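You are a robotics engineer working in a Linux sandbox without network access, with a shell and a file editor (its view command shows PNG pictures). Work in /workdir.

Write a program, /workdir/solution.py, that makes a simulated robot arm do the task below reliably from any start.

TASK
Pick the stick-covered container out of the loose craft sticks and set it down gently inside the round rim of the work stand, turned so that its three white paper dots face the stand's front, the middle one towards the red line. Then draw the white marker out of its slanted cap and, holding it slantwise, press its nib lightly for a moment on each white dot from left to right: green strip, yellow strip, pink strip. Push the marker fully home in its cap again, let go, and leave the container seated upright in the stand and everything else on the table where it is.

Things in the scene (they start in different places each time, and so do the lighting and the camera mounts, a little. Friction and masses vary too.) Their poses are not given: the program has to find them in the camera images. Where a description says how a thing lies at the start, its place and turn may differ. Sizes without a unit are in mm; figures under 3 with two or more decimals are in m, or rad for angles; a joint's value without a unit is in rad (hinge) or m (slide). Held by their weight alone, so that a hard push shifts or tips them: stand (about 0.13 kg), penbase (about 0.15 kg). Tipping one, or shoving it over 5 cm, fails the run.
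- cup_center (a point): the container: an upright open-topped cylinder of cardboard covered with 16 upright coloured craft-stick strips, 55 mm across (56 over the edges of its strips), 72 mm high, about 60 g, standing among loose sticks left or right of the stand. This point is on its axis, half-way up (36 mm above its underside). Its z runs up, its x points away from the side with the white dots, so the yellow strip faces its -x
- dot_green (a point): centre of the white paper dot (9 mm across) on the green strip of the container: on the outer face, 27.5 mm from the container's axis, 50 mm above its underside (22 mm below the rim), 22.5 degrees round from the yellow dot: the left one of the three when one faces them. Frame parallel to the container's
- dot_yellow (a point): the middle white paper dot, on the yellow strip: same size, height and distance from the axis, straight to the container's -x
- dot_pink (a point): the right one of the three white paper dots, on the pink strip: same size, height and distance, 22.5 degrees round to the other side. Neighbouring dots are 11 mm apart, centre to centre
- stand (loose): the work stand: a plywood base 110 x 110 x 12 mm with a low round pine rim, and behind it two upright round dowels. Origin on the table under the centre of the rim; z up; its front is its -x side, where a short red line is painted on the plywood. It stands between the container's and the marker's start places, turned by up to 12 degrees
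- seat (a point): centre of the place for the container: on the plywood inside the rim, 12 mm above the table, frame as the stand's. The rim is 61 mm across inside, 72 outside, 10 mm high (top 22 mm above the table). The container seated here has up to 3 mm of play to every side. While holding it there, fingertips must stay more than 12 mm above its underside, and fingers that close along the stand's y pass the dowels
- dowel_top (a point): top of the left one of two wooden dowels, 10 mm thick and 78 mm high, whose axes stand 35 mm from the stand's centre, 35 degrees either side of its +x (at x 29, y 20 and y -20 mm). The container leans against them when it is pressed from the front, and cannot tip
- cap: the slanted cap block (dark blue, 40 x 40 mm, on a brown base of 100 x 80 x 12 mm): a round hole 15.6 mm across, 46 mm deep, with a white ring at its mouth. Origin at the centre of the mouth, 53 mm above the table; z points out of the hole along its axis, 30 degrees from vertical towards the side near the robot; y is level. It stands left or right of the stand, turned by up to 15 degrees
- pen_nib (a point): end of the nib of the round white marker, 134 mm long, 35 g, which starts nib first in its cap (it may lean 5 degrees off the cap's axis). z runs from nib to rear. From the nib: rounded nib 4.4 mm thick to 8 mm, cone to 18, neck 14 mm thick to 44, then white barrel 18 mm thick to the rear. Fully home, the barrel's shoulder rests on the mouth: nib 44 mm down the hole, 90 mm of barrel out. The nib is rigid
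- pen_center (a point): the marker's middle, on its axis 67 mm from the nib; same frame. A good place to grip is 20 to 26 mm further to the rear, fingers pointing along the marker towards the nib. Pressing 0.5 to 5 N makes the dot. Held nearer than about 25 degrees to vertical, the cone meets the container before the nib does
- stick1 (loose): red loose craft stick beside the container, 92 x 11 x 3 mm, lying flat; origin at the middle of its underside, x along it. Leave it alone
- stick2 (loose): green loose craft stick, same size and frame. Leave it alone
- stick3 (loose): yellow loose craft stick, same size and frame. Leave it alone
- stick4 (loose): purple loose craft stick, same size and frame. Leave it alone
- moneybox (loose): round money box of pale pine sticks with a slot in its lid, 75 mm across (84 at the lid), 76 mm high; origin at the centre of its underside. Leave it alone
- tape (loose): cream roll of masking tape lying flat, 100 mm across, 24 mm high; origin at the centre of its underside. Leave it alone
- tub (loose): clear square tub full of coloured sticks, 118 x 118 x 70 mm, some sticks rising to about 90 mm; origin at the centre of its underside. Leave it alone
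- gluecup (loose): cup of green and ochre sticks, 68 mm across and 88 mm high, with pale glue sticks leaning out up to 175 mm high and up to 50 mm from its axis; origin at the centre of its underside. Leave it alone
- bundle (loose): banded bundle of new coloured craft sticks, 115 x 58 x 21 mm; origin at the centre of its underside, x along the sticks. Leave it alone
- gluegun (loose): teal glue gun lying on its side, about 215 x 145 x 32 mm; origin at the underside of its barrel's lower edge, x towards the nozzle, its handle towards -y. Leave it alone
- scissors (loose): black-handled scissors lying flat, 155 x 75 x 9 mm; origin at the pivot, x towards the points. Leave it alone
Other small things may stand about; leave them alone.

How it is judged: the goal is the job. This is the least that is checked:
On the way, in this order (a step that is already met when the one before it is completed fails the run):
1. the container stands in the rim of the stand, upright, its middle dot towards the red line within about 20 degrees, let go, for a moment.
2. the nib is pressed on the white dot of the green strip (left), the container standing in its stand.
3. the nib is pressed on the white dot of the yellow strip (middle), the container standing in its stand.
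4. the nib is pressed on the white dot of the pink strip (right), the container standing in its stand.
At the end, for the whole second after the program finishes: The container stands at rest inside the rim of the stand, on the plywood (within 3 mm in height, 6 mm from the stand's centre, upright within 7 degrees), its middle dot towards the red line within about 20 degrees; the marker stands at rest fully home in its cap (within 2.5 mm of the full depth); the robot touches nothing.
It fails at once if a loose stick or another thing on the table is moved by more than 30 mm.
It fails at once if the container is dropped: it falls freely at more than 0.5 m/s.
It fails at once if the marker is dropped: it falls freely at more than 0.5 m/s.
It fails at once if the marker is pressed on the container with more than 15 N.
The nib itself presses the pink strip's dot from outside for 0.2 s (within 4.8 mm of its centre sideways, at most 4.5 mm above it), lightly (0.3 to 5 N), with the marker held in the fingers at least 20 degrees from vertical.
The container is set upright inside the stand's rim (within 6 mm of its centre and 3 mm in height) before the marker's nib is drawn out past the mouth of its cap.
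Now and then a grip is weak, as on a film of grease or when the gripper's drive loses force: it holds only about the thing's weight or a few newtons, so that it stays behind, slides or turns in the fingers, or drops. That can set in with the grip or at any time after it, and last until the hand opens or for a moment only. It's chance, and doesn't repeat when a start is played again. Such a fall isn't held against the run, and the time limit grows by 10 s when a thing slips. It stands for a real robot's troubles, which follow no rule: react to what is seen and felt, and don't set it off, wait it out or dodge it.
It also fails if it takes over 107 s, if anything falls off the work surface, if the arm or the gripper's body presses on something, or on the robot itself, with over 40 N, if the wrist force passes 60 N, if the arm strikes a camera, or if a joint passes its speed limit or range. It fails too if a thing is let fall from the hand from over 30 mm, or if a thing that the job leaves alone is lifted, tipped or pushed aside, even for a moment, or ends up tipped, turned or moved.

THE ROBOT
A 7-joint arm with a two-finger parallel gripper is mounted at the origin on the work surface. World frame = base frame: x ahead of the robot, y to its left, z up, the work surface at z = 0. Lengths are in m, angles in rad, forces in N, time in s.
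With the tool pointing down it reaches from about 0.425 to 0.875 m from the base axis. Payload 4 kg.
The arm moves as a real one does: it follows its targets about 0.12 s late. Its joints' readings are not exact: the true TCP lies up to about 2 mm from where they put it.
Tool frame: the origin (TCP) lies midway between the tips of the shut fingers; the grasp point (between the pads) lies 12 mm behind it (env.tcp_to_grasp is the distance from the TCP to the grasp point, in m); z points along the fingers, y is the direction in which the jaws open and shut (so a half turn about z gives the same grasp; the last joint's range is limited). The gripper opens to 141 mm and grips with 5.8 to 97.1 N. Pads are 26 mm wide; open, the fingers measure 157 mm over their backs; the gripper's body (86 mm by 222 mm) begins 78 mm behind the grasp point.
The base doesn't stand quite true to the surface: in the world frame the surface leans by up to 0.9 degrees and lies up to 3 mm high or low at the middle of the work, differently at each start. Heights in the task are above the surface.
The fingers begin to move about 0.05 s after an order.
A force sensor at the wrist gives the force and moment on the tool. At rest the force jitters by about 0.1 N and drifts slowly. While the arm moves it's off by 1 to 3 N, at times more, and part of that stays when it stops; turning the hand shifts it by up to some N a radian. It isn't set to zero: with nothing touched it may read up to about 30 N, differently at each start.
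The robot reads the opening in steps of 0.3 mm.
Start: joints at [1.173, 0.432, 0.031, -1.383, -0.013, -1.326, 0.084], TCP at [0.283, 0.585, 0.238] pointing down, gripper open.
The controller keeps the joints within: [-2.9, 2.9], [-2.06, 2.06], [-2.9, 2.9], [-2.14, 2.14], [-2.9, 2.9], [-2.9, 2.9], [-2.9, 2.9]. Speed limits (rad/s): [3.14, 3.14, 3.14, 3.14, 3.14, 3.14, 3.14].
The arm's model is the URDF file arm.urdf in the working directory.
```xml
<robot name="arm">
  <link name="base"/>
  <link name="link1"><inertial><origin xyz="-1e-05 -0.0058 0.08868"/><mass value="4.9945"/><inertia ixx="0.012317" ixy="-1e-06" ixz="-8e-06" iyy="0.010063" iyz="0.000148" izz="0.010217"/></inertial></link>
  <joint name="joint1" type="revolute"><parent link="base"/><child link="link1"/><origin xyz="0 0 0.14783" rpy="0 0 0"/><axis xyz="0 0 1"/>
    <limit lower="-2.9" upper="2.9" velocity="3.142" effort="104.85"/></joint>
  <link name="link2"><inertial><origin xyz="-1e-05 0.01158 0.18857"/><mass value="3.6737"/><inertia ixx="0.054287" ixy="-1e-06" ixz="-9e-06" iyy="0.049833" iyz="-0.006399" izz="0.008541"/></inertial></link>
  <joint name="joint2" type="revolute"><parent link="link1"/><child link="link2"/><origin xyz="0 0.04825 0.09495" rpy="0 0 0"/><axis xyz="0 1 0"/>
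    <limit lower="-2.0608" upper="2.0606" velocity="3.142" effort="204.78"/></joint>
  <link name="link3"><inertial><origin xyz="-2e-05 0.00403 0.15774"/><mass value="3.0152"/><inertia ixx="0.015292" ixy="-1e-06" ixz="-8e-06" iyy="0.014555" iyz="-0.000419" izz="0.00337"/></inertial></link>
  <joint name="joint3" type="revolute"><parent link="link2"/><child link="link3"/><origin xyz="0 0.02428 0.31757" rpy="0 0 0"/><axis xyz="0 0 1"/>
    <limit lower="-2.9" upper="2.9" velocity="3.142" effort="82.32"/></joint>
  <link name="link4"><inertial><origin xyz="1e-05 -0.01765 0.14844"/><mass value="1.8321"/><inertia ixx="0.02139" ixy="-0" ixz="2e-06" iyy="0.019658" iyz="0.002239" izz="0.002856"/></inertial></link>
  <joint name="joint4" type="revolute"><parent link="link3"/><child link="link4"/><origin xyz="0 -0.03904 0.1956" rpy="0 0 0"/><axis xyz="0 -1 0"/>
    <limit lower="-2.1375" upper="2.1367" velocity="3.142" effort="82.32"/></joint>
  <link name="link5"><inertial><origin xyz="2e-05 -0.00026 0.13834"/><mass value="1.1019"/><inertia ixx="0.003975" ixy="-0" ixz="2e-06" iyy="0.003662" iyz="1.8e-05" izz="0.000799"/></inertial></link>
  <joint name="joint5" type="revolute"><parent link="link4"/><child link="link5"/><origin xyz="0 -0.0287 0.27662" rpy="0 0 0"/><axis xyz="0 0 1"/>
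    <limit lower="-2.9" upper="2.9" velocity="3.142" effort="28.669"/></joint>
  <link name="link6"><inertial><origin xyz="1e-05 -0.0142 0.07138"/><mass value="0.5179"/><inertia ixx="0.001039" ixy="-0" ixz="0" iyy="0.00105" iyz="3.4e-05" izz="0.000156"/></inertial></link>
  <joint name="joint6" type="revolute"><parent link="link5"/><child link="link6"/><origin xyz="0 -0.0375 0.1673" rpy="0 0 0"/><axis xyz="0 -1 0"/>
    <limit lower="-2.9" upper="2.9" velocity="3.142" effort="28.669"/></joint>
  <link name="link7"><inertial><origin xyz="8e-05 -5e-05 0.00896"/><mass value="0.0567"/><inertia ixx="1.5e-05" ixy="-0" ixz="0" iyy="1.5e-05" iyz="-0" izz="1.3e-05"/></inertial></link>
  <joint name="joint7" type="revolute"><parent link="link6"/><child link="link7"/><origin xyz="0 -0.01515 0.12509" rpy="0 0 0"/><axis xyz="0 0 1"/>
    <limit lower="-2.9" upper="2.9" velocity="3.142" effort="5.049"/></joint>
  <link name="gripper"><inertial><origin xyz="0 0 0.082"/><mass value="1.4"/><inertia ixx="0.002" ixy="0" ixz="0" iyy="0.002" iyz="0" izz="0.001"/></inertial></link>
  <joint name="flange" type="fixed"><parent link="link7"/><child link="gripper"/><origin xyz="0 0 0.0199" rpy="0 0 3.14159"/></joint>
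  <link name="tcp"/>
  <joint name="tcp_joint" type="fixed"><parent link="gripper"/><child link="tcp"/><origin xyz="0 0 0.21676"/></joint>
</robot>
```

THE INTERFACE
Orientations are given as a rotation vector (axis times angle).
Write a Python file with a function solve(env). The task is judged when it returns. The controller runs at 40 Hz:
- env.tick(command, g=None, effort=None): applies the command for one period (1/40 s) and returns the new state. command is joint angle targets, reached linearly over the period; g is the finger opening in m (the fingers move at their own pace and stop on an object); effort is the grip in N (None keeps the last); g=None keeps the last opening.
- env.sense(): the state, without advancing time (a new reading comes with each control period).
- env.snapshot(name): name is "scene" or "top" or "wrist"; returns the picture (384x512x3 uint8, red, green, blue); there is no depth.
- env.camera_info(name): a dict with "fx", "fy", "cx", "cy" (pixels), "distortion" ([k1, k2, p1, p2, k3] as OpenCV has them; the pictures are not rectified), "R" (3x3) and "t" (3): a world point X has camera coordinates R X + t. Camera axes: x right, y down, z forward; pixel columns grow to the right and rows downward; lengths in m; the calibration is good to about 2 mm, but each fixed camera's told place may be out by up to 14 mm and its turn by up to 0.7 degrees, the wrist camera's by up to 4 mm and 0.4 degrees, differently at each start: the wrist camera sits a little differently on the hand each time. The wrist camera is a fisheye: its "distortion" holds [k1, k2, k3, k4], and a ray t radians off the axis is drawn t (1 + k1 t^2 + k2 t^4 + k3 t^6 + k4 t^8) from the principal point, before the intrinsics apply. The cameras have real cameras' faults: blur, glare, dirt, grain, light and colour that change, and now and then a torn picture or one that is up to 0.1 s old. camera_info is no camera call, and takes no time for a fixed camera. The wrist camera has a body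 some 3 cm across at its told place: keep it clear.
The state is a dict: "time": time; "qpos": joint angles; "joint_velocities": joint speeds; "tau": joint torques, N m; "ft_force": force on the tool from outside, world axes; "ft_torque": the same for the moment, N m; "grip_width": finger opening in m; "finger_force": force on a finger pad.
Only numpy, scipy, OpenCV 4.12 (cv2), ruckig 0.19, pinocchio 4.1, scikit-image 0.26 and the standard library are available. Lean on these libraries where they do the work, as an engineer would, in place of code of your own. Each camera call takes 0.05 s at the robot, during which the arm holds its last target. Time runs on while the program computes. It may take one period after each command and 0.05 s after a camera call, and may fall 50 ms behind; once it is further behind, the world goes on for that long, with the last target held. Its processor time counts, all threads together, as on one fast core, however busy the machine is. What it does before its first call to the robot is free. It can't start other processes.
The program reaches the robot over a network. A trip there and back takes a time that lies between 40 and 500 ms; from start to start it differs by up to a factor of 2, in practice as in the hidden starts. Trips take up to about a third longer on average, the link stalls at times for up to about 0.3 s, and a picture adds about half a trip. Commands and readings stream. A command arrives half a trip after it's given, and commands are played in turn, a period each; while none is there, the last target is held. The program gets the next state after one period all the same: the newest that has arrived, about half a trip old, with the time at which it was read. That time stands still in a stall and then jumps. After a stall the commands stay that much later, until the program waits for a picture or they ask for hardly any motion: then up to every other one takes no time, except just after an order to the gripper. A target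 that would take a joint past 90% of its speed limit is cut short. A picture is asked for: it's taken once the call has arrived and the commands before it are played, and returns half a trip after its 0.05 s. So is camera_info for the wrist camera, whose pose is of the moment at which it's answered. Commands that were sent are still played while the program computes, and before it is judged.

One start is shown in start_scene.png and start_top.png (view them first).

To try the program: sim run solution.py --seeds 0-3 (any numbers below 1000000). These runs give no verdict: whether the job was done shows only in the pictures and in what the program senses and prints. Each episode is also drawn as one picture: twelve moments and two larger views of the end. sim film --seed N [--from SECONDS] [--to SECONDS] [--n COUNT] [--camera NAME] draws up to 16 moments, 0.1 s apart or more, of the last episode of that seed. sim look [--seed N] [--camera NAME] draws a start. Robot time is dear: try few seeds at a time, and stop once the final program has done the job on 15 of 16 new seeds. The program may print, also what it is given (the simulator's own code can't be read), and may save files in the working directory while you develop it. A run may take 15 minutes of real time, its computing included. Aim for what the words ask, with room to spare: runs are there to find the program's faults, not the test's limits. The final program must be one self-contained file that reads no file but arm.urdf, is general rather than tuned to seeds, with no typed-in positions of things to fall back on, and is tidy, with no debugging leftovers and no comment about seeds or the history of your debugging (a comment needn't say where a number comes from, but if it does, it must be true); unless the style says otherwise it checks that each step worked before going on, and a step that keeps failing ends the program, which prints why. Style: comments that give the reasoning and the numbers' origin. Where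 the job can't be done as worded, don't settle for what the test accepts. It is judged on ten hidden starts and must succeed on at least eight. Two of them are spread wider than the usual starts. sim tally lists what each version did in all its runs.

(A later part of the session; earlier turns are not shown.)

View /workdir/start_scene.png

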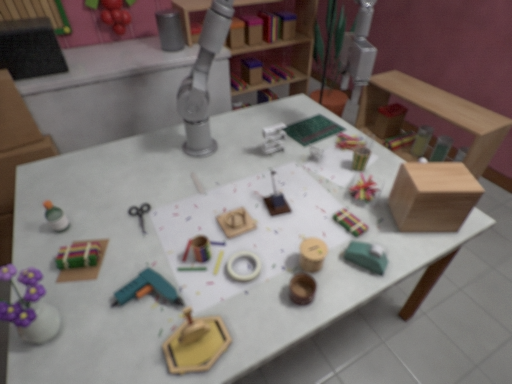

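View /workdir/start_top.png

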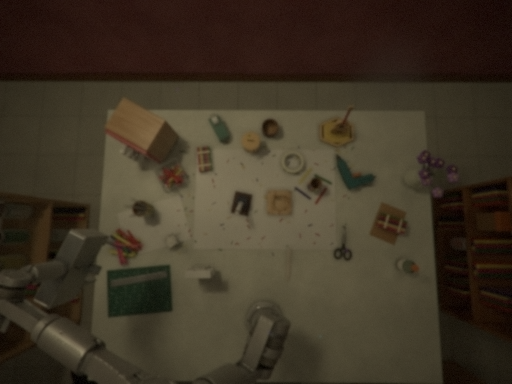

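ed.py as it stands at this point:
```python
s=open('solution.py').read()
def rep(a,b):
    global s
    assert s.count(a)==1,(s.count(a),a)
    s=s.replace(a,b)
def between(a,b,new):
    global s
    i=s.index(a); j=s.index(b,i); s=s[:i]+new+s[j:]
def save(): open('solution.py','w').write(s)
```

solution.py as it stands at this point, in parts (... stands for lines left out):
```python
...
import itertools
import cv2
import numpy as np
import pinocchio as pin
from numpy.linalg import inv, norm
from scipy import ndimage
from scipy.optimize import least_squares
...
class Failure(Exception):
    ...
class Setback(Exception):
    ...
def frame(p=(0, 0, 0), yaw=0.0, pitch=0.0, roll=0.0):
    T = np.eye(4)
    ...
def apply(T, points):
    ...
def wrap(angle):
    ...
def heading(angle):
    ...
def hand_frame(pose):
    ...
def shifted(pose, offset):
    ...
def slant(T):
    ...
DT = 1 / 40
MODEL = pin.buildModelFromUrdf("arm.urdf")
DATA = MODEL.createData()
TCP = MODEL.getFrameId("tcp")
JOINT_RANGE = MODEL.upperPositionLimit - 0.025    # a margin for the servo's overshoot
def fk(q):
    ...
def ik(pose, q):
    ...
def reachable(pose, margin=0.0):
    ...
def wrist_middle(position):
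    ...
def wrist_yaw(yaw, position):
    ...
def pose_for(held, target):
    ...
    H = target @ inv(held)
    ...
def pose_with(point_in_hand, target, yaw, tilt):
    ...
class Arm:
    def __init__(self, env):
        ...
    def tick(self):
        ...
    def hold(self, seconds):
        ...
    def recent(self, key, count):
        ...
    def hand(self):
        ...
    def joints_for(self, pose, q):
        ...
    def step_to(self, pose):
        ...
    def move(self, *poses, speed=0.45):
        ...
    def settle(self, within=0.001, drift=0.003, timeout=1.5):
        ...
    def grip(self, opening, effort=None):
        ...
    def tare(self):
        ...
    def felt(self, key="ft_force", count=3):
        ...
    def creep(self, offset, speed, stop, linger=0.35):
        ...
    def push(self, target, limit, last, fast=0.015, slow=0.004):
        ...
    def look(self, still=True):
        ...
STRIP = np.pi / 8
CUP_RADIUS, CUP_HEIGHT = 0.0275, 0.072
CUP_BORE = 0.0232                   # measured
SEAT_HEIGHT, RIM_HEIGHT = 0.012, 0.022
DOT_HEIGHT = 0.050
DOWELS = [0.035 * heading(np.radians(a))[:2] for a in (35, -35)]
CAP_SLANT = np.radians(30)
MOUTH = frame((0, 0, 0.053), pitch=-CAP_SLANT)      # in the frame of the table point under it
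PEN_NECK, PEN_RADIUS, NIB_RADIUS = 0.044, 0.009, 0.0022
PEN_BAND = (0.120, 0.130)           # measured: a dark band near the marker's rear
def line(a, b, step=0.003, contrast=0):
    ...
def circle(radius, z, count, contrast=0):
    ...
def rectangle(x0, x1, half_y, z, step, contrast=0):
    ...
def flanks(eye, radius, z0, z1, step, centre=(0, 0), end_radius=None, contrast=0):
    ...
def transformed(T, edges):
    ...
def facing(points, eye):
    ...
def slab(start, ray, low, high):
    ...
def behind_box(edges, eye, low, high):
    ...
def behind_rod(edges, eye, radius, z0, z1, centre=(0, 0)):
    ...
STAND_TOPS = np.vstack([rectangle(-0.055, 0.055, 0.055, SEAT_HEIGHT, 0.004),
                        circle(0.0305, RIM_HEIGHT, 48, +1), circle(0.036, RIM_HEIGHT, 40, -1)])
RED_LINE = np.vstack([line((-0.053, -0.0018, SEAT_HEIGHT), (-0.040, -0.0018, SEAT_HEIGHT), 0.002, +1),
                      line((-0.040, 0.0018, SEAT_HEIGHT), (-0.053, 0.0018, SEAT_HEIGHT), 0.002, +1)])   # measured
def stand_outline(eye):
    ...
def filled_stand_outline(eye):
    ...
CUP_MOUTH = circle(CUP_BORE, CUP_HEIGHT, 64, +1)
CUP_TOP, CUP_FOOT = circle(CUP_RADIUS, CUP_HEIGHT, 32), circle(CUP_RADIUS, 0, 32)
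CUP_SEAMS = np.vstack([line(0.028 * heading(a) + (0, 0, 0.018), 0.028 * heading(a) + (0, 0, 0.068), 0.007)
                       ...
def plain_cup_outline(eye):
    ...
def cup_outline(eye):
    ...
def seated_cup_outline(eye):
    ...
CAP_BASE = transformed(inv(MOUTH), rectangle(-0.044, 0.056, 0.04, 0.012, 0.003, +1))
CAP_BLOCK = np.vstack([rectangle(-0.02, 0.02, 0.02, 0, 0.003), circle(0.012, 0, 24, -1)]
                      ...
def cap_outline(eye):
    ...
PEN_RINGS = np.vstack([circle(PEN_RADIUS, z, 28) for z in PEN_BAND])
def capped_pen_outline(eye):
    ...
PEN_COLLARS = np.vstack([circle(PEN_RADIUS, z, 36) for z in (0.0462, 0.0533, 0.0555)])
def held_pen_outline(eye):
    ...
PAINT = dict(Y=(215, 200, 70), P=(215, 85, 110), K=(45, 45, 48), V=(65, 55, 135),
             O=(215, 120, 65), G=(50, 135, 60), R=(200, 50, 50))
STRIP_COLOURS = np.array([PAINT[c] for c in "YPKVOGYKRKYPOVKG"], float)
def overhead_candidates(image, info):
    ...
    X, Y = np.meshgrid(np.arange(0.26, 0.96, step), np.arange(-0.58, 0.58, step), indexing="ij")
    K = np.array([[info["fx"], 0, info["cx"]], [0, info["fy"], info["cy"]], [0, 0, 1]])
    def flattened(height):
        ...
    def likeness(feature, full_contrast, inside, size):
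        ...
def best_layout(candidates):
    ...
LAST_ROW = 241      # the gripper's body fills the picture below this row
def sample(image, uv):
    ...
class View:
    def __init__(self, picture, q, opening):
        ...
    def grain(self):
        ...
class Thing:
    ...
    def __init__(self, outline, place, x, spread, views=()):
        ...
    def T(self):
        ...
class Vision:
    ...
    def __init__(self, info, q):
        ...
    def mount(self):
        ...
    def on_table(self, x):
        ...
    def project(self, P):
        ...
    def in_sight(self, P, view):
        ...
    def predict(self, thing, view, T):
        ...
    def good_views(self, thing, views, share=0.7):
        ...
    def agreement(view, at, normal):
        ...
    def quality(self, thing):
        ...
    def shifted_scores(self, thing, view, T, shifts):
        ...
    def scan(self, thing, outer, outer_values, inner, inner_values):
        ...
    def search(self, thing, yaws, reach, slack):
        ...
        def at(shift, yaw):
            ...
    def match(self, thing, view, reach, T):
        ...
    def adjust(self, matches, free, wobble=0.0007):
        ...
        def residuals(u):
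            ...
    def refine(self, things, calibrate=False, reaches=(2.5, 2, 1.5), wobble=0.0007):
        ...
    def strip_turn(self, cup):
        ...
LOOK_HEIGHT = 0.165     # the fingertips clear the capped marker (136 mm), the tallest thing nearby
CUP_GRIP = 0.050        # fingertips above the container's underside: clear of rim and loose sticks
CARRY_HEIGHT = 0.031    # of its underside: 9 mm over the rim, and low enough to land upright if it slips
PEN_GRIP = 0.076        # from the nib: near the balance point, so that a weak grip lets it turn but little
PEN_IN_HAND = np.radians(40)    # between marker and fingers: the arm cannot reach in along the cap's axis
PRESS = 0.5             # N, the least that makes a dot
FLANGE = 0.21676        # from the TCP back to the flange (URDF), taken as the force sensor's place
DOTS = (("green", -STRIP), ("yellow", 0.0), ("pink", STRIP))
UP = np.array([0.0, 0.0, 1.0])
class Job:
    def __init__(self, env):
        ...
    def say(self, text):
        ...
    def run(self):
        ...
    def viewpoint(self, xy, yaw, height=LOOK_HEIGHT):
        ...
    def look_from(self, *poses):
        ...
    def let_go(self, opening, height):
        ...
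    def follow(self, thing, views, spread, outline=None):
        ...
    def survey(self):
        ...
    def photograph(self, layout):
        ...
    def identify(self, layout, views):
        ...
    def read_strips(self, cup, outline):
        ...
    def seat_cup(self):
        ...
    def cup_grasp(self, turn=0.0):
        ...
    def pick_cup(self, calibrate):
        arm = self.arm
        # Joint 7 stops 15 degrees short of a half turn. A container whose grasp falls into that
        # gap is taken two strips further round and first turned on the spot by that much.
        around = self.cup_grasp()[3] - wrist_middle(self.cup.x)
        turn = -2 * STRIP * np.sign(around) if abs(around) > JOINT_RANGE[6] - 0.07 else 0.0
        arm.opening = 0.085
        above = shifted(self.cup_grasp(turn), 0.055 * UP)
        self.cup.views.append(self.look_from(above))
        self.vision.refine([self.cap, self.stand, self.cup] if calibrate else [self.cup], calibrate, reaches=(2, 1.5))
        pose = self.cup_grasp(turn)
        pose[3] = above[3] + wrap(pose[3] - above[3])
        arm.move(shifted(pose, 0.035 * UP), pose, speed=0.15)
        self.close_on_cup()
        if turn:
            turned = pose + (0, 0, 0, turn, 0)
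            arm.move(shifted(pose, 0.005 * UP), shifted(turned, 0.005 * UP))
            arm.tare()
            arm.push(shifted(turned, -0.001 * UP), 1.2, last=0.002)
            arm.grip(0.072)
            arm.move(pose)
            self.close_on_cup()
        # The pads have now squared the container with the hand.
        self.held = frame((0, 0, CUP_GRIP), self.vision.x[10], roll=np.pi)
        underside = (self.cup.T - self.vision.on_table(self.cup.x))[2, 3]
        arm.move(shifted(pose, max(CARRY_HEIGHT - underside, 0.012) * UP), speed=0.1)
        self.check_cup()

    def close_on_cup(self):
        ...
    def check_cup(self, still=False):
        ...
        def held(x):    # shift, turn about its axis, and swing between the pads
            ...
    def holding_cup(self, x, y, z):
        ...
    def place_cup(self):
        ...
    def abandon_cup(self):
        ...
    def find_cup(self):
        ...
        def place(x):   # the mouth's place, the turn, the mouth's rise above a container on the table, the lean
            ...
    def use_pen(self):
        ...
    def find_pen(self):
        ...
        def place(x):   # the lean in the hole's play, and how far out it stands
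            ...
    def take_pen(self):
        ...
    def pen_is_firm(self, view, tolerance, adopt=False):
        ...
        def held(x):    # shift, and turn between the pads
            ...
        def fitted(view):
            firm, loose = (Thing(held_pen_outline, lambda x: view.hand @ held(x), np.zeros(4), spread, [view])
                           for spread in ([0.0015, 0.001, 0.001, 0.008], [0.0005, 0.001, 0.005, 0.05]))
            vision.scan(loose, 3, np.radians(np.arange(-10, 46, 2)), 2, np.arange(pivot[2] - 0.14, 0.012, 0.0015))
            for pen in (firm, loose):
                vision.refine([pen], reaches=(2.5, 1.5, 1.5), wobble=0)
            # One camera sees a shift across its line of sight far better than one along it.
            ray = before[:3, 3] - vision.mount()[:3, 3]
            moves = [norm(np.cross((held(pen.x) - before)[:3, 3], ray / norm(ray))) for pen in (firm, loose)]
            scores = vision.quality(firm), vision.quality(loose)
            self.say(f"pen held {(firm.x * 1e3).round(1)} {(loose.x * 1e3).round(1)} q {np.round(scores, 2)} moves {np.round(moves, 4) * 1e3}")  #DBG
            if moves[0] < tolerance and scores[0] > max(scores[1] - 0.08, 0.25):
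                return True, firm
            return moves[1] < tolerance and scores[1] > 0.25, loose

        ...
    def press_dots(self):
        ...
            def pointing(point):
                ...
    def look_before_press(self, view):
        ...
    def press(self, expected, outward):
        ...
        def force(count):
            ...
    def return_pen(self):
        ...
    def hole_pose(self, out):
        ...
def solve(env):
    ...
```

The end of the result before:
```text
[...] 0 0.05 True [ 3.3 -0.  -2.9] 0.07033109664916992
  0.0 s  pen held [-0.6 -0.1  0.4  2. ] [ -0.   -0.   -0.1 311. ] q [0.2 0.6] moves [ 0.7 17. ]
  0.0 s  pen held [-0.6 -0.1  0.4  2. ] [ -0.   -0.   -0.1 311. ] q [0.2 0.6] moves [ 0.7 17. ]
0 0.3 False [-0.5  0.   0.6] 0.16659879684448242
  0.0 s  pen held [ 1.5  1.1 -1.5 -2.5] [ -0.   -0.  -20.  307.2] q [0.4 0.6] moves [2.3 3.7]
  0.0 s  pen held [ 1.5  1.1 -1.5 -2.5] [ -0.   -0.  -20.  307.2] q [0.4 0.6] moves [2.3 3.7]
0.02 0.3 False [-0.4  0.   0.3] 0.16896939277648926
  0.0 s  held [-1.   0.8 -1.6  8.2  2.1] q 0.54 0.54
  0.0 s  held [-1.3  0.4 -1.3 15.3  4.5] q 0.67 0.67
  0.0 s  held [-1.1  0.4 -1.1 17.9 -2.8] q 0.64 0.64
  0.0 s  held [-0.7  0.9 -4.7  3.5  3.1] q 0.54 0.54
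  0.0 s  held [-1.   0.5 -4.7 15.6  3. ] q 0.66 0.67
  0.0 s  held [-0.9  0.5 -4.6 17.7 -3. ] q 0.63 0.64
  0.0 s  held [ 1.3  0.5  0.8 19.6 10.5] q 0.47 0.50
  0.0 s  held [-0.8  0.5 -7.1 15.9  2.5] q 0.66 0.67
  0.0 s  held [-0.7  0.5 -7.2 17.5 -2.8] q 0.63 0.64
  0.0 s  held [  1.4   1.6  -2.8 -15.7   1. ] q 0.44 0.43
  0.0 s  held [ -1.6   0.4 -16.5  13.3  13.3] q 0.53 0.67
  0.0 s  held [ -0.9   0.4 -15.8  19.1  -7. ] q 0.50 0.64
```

```bash
cd /workdir; python3 - <<'E'
from ed import *
rep("max(scores[1] - 0.08, 0.25)","max(scores[1] - (0.03 if tolerance < 0.002 else 0.08), 0.25)")
rep("""roll=np.pi)
        underside""","""roll=np.pi)
        self.check_cup()
        underside""")
save()
E
cat > extra.py <<'E'

_press_dots = Job.press_dots
def press_dots(self):
    _press_dots(self)
    arm = self.arm
    def pointing(p): return pose_for(self.held, self.stand.T @ frame(p, 0, -np.radians(33)) @ frame(-NIB_RADIUS * UP))
    arm.move(pointing((-0.046, -0.025, 0.06)), pointing((-0.046, -0.025, 0.021)), speed=0.1)
    arm.tare()
    t = arm.creep(-0.011 * UP, 0.003, lambda: arm.felt(count=2)[2] > 0.6)
    print('NIB TOUCH', t, 'nib is lower than believed by', round((arm.hand()[2, 3] - pointing((-0.046, -0.025, 0.012 + NIB_RADIUS))[2]) * 1e3, 1))
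    arm.move(pointing((-0.046, -0.025, 0.06)), speed=0.1)
Job.press_dots = press_dots
E
cat > gox.sh <<'E'
cd /workdir; cat solution.py extra.py wrap.py > dev.py; sim run dev.py --seeds $1 2>&1 | tee -a runs.log
E
sh gox.sh 0,1,8
```

```text
seed 0: ran (108.43 s, 4.53 s of it while the program computed)
  peaks (forces smoothed over 0.04 s; joint_speed as a share of its limit): {'wrist_N': 12.85, 'joint_speed': 0.7}
  printed:
     12.9 s  cap 0.61 views 4
     12.9 s  stand 0.30 views 5
     12.9 s  cup 0.63 views 2
     12.9 s  strips 173.0 0.80 0.29
     12.9 s  found cap at [0.568 0.256] turned -14 deg, stand at [0.584 0.093] turned -11 deg, cup at [ 0.466 -0.154] turned 172 deg
     12.9 s  cal [ -2.3  -2.8   1.6  -0.3   6.5   1.6   2.2   7.1   9.8 201.3 -20.1] q [0.63, 0.26, 0.61]
     24.7 s  held [ 1.  -0.2 -0.2  0.3  6.4] q 0.50 0.53
     25.6 s  held [-0.1 -0.1 -0.   3.1  4.4] q 0.49 0.50
     28.2 s  held [ -0.3   0.7   5.    1.6 240. ] q 0.42 0.56
     30.8 s  held [-0.2  0.2 -0.   0.  -1.1] q 0.47 0.50
     30.8 s  stand moved [ 0.6 -0.4  0.9] q 0.18
     32.9 s  touch True gap 7.7
     32.9 s  the container met the rim
     34.3 s  held [0.7 0.1 1.1 0.  0.7] q 0.48 0.51
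     34.3 s  stand moved [0. 0. 0.] q 0.18
     36.4 s  touch True gap 8.2
     36.4 s  the container met the rim
     37.6 s  held [   0.4   -0.7   -5.7  -31.1 -200.8] q 0.47 0.54
     37.6 s  stand moved [0. 0. 0.] q 0.18
     40.4 s  touch True gap 8.6
     40.4 s  the container met the rim
     40.7 s  the container does not go into the rim
     47.5 s  seated q 0.21
     47.5 s  strips -12.7 0.77 0.21
     47.5 s  container [ 8.2 -3.5  8.4] mm from the seat, turned 1 deg, leaning 6 deg
     52.7 s  held [2.000e-01 6.000e-01 3.200e+00 1.500e+00 2.856e+02] q 0.37 0.47
     53.3 s  held [  -0.6   -0.4  -13.3  -13.6 -185.1] q 0.45 0.55
     53.3 s  the container is sliding out of the fingers
     60.0 s  seated q 0.18
     60.0 s  strips -11.5 0.80 0.33
     60.0 s  container [-0.9  1.   7.2] mm from the seat, turned 1 deg, leaning 13 deg
     65.3 s  held [ 0.2  0.3 -0.6 -2.8  6.1] q 0.46 0.47
     66.1 s  held [-0.2 -0.1 -0.3  0.1  0.5] q 0.53 0.52
     67.5 s  held [ 0.1  0.1  0.1 -4.5  1.7] q 0.51 0.51
     67.5 s  stand moved [0. 0. 0.] q 0.18
     69.4 s  touch True gap 8.6
     69.4 s  the container met the rim
     70.6 s  held [ 0.   0.   0.2 -8.9  6. ] q 0.51 0.51
     70.6 s  stand moved [0. 0. 0.] q 0.18
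     72.7 s  touch True gap 8.7
     72.7 s  the container met the rim
     73.9 s  held [-0.   0.   0.3 -9.   7.6] q 0.51 0.47
     73.9 s  stand moved [0. 0. 0.] q 0.18
     75.9 s  touch True gap 8.9
     75.9 s  the container met the rim
     76.2 s  the container does not go into the rim
     83.4 s  seated q 0.29
     83.4 s  strips -11.4 0.81 0.33
     83.4 s  container [-1.2  1.6  6.4] mm from the seat, turned 1 deg, leaning 13 deg
     88.8 s  held [ 0.3  0.3 -0.1  5.3  4.1] q 0.47 0.47
     89.3 s  held [-0.1 -0.1 -0.1  0.4 -1.3] q 0.53 0.53
     90.7 s  held [  0.1  -0.   -0.1 -10.   -0.4] q 0.52 0.52
     90.7 s  stand moved [0. 0. 0.] q 0.18
     92.9 s  touch True gap 8.4
     92.9 s  the container met the rim
     94.2 s  held [  0.2   0.1   1.9 -19.5  46. ] q 0.50 0.55
     94.2 s  stand moved [0. 0. 0.] q 0.18
     96.3 s  touch True gap 9.8
     96.3 s  the container met the rim
     97.6 s  held [ 0.5  0.2 -2.3 -7.8  5.2] q 0.55 0.55
     97.6 s  stand moved [0. 0. 0.] q 0.18
     99.7 s  touch True gap 10.5
     99.7 s  the container met the rim
     99.9 s  the container does not go into the rim
    106.6 s  seated q 0.22
    106.6 s  strips -11.6 0.79 0.23
    106.6 s  container [ 8.8 -4.8  8.4] mm from the seat, turned 1 deg, leaning 7 deg
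    Stopped: the container could not be seated in the stand
    data/r19034130.pk
seed 1: ran (79.38 s, 2.45 s of it while the program computed)
  peaks (forces smoothed over 0.04 s; joint_speed as a share of its limit): {'wrist_N': 6.78, 'joint_speed': 0.7}
  printed:
     13.8 s  cap 0.60 views 4
     13.8 s  stand 0.53 views 5
     13.8 s  cup 0.63 views 2
     13.8 s  strips 164.0 0.85 0.37
     13.8 s  found cap at [0.624 0.198] turned 1 deg, stand at [0.645 0.043] turned 10 deg, cup at [ 0.535 -0.151] turned 163 deg
     13.8 s  cal [  0.4  -1.6  -1.3  -0.8   4.9   0.7  -0.9  -1.8  -0.  -44.4 -19.2] q [0.61, 0.55, 0.66]
     24.7 s  held [-0.9  0.4  0.2 -6.1 -1.6] q 0.58 0.59
     25.6 s  held [-0.  -0.   0.  -2.2 -1. ] q 0.58 0.59
     27.7 s  held [ 0.3  0.3  1.4 -7.1 -1.9] q 0.54 0.54
     29.9 s  held [ 0.2  0.2  0.6  5.5 -3.8] q 0.51 0.51
     29.9 s  stand moved [ 0.9 -0.9  2.5] q 0.48
     33.0 s  touch True gap 0.7
     37.3 s  seated q 0.63
     37.3 s  strips 10.6 0.91 0.50
     37.3 s  container [-0.3  0.3 -0.3] mm from the seat, turned 0 deg, leaning 1 deg
     40.6 s  cap [0.6236 0.1976 0.022 ] q 0.61 pen [-11.6  10.5  -0.1] q 0.48
     44.6 s  pen held [ 1.7  0.3 -1.1 -2. ] [  0.    0.1 -65.2  29.5] q [0.33 0.39] moves [ 2.  45.9]
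     47.1 s  pen held [ 1.4  0.3 -1.2  1. ] [-0.   0.2 -2.3  3.4] q [0.6 0.6] moves [1.8 1.5]
     47.1 s  stand [-0.1  0.6 -8.6] q 0.53 cup [0.3 1.7 0. ] q 0.57 rel [ 0.9  0.8 12. ]
     51.2 s  press 0.52 at 6.5 of 4.6
     52.2 s  pen held [-0.1 -0.  -0.1  1.3] [-0.  -0.  -0.2  7.7] q [0.59 0.59] moves [0.  0.3]
     52.2 s  pressed the green dot with 0.52 N
     52.2 s  stand [ 0.7 -0.1  8.8] q 0.45 cup [ 2.1 -0.7  0. ] q 0.56 rel [ 2.2 -0.1 12. ]
     55.6 s  press 0.55 at 4.7 of 3.3
     56.6 s  pen held [-0.   0.  -0.1  0.9] [-0.  -0.  -0.2  6.4] q [0.56 0.56] moves [0.  0.2]
     56.6 s  pressed the yellow dot with 0.55 N
     56.6 s  stand [0.5 0.6 0.7] q 0.49 cup [ 0.8 -0.2  0. ] q 0.57 rel [ 2.4 -0.9 12. ]
     60.9 s  press 0.60 at 4.5 of 3.1
     61.9 s  pen held [-0.1  0.  -0.2  1.5] [-0.  -0.  -0.3 11.7] q [0.58 0.57] moves [0.  0.4]
     61.9 s  pressed the pink dot with 0.60 N
    NIB TOUCH True nib is lower than believed by -0.2
     70.4 s  pen held [-0.  -0.  -0.1  0.9] [ 0.  -0.2 -2.3 56.7] q [0.37 0.37] moves [0.  1.4]
     75.0 s  home True short -0.6
     77.9 s  cap [0.6227 0.1982 0.0201] q 0.66 pen [-30.4  -5.1   1.4] q 0.56
     77.9 s  the marker is home (seen 1.4 mm from full depth)
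     77.9 s  done
    data/r18945962.pk
seed 8: ran (83.99 s, 2.37 s of it while the program computed)
  peaks (forces smoothed over 0.04 s; joint_speed as a share of its limit): {'wrist_N': 8.48, 'joint_speed': 0.71}
  printed:
     13.3 s  cap 0.63 views 2
     13.3 s  stand 0.55 views 4
     13.3 s  cup 0.70 views 3
     13.3 s  strips -145.2 0.88 0.24
     13.3 s  found cap at [ 0.455 -0.248] turned -7 deg, stand at [ 0.566 -0.041] turned 7 deg, cup at [0.597 0.139] turned -142 deg
     13.3 s  cal [  0.1  -0.7  -0.1  -0.2   0.3  -0.5   0.1   2.8   8.3 -54.6 -22.3] q [0.61, 0.56, 0.69]
     24.0 s  held [ 0.7  0.1 -1.8 -1.  11.2] q 0.61 0.60
     24.9 s  held [-0.3  0.1 -0.5  1.4  2.7] q 0.62 0.63
     27.1 s  held [-0.4  0.1  0.1 -4.4  2.7] q 0.63 0.63
     29.3 s  held [ 0.3  0.   0.8  1.5 -1.6] q 0.60 0.60
     29.3 s  stand moved [-0.1 -0.5  3.1] q 0.59
     32.3 s  touch True gap 0.5
     36.6 s  seated q 0.67
     36.6 s  strips 7.4 0.92 0.44
     36.6 s  container [1.1 0.6 0.8] mm from the seat, turned 1 deg, leaning 0 deg
     39.8 s  cap [ 0.4549 -0.2475 -0.1168] q 0.65 pen [-33.9  -6.1  -0.1] q 0.55
     44.0 s  pen held [-0.9  0.1  0.7 -1.5] [ 2.000e-01 -5.000e-01 -2.150e+01  7.386e+02] q [0.44 0.48] moves [ 1.1 46.9]
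     46.4 s  pen held [-1.3  0.   0.6  2.7] [-0.   0.   1.2 25.3] q [0.61 0.6 ] moves [1.4 2.2]
     46.4 s  stand [ 0.7  0.4 -2.1] q 0.56 cup [-0.5  0.6 -0. ] q 0.63 rel [ 0.5  0.9 12. ]
     50.4 s  press 0.45 at 5.9 of 5.0
     51.4 s  press 0.47 at 7.0 of 5.0
     52.3 s  press 0.44 at 8.0 of 5.0
     53.5 s  pen held [-0.1 -0.  -0.1  1.2] [-0.  -0.  -0.1  7.2] q [0.63 0.62] moves [0.1 0.3]
     53.5 s  pressed the green dot with 0.44 N
     53.5 s  stand [  2.6  -0.6 -17.6] q 0.50 cup [ 3.9 -0.5  0. ] q 0.67 rel [ 1.8  0.9 12. ]
     57.9 s  press 0.42 at 4.8 of 3.7
     58.9 s  press 0.53 at 5.8 of 3.7
     59.9 s  pen held [-0.1 -0.1 -0.1  0.7] [-0.  -0.1 -0.1  2.7] q [0.61 0.61] moves [0.1 0.1]
     59.9 s  pressed the yellow dot with 0.53 N
     59.9 s  stand [2.3 0.7 3.7] q 0.53 cup [ 2.  -0.2 -0. ] q 0.62 rel [ 1.4 -0.1 12. ]
     63.9 s  press 0.48 at 5.2 of 4.1
     64.8 s  press 0.50 at 6.1 of 4.1
     66.0 s  pen held [-0.1 -0.1 -0.1  1.3] [-0.  -0.1 -0.1  9.1] q [0.59 0.59] moves [0.1 0.4]
     66.0 s  pressed the pink dot with 0.50 N
    NIB TOUCH True nib is lower than believed by -2.8
     75.2 s  pen held [-0.2  0.  -0.1  1.5] [ 0.   0.  -0.3 16.7] q [0.46 0.47] moves [0.1 0.7]
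     79.8 s  home True short -0.2
     82.5 s  cap [ 0.4551 -0.2469 -0.1246] q 0.71 pen [-30.1   6.7   0.5] q 0.57
     82.5 s  the marker is home (seen 0.5 mm from full depth)
     82.5 s  done
    data/r18965533.pk
seed 0 drawn, picture: /workdir/pics/film_12_0.png
seed 1 drawn, picture: /workdir/pics/film_12_1.png
seed 8 drawn, picture: /workdir/pics/film_12_8.png
3 run
```

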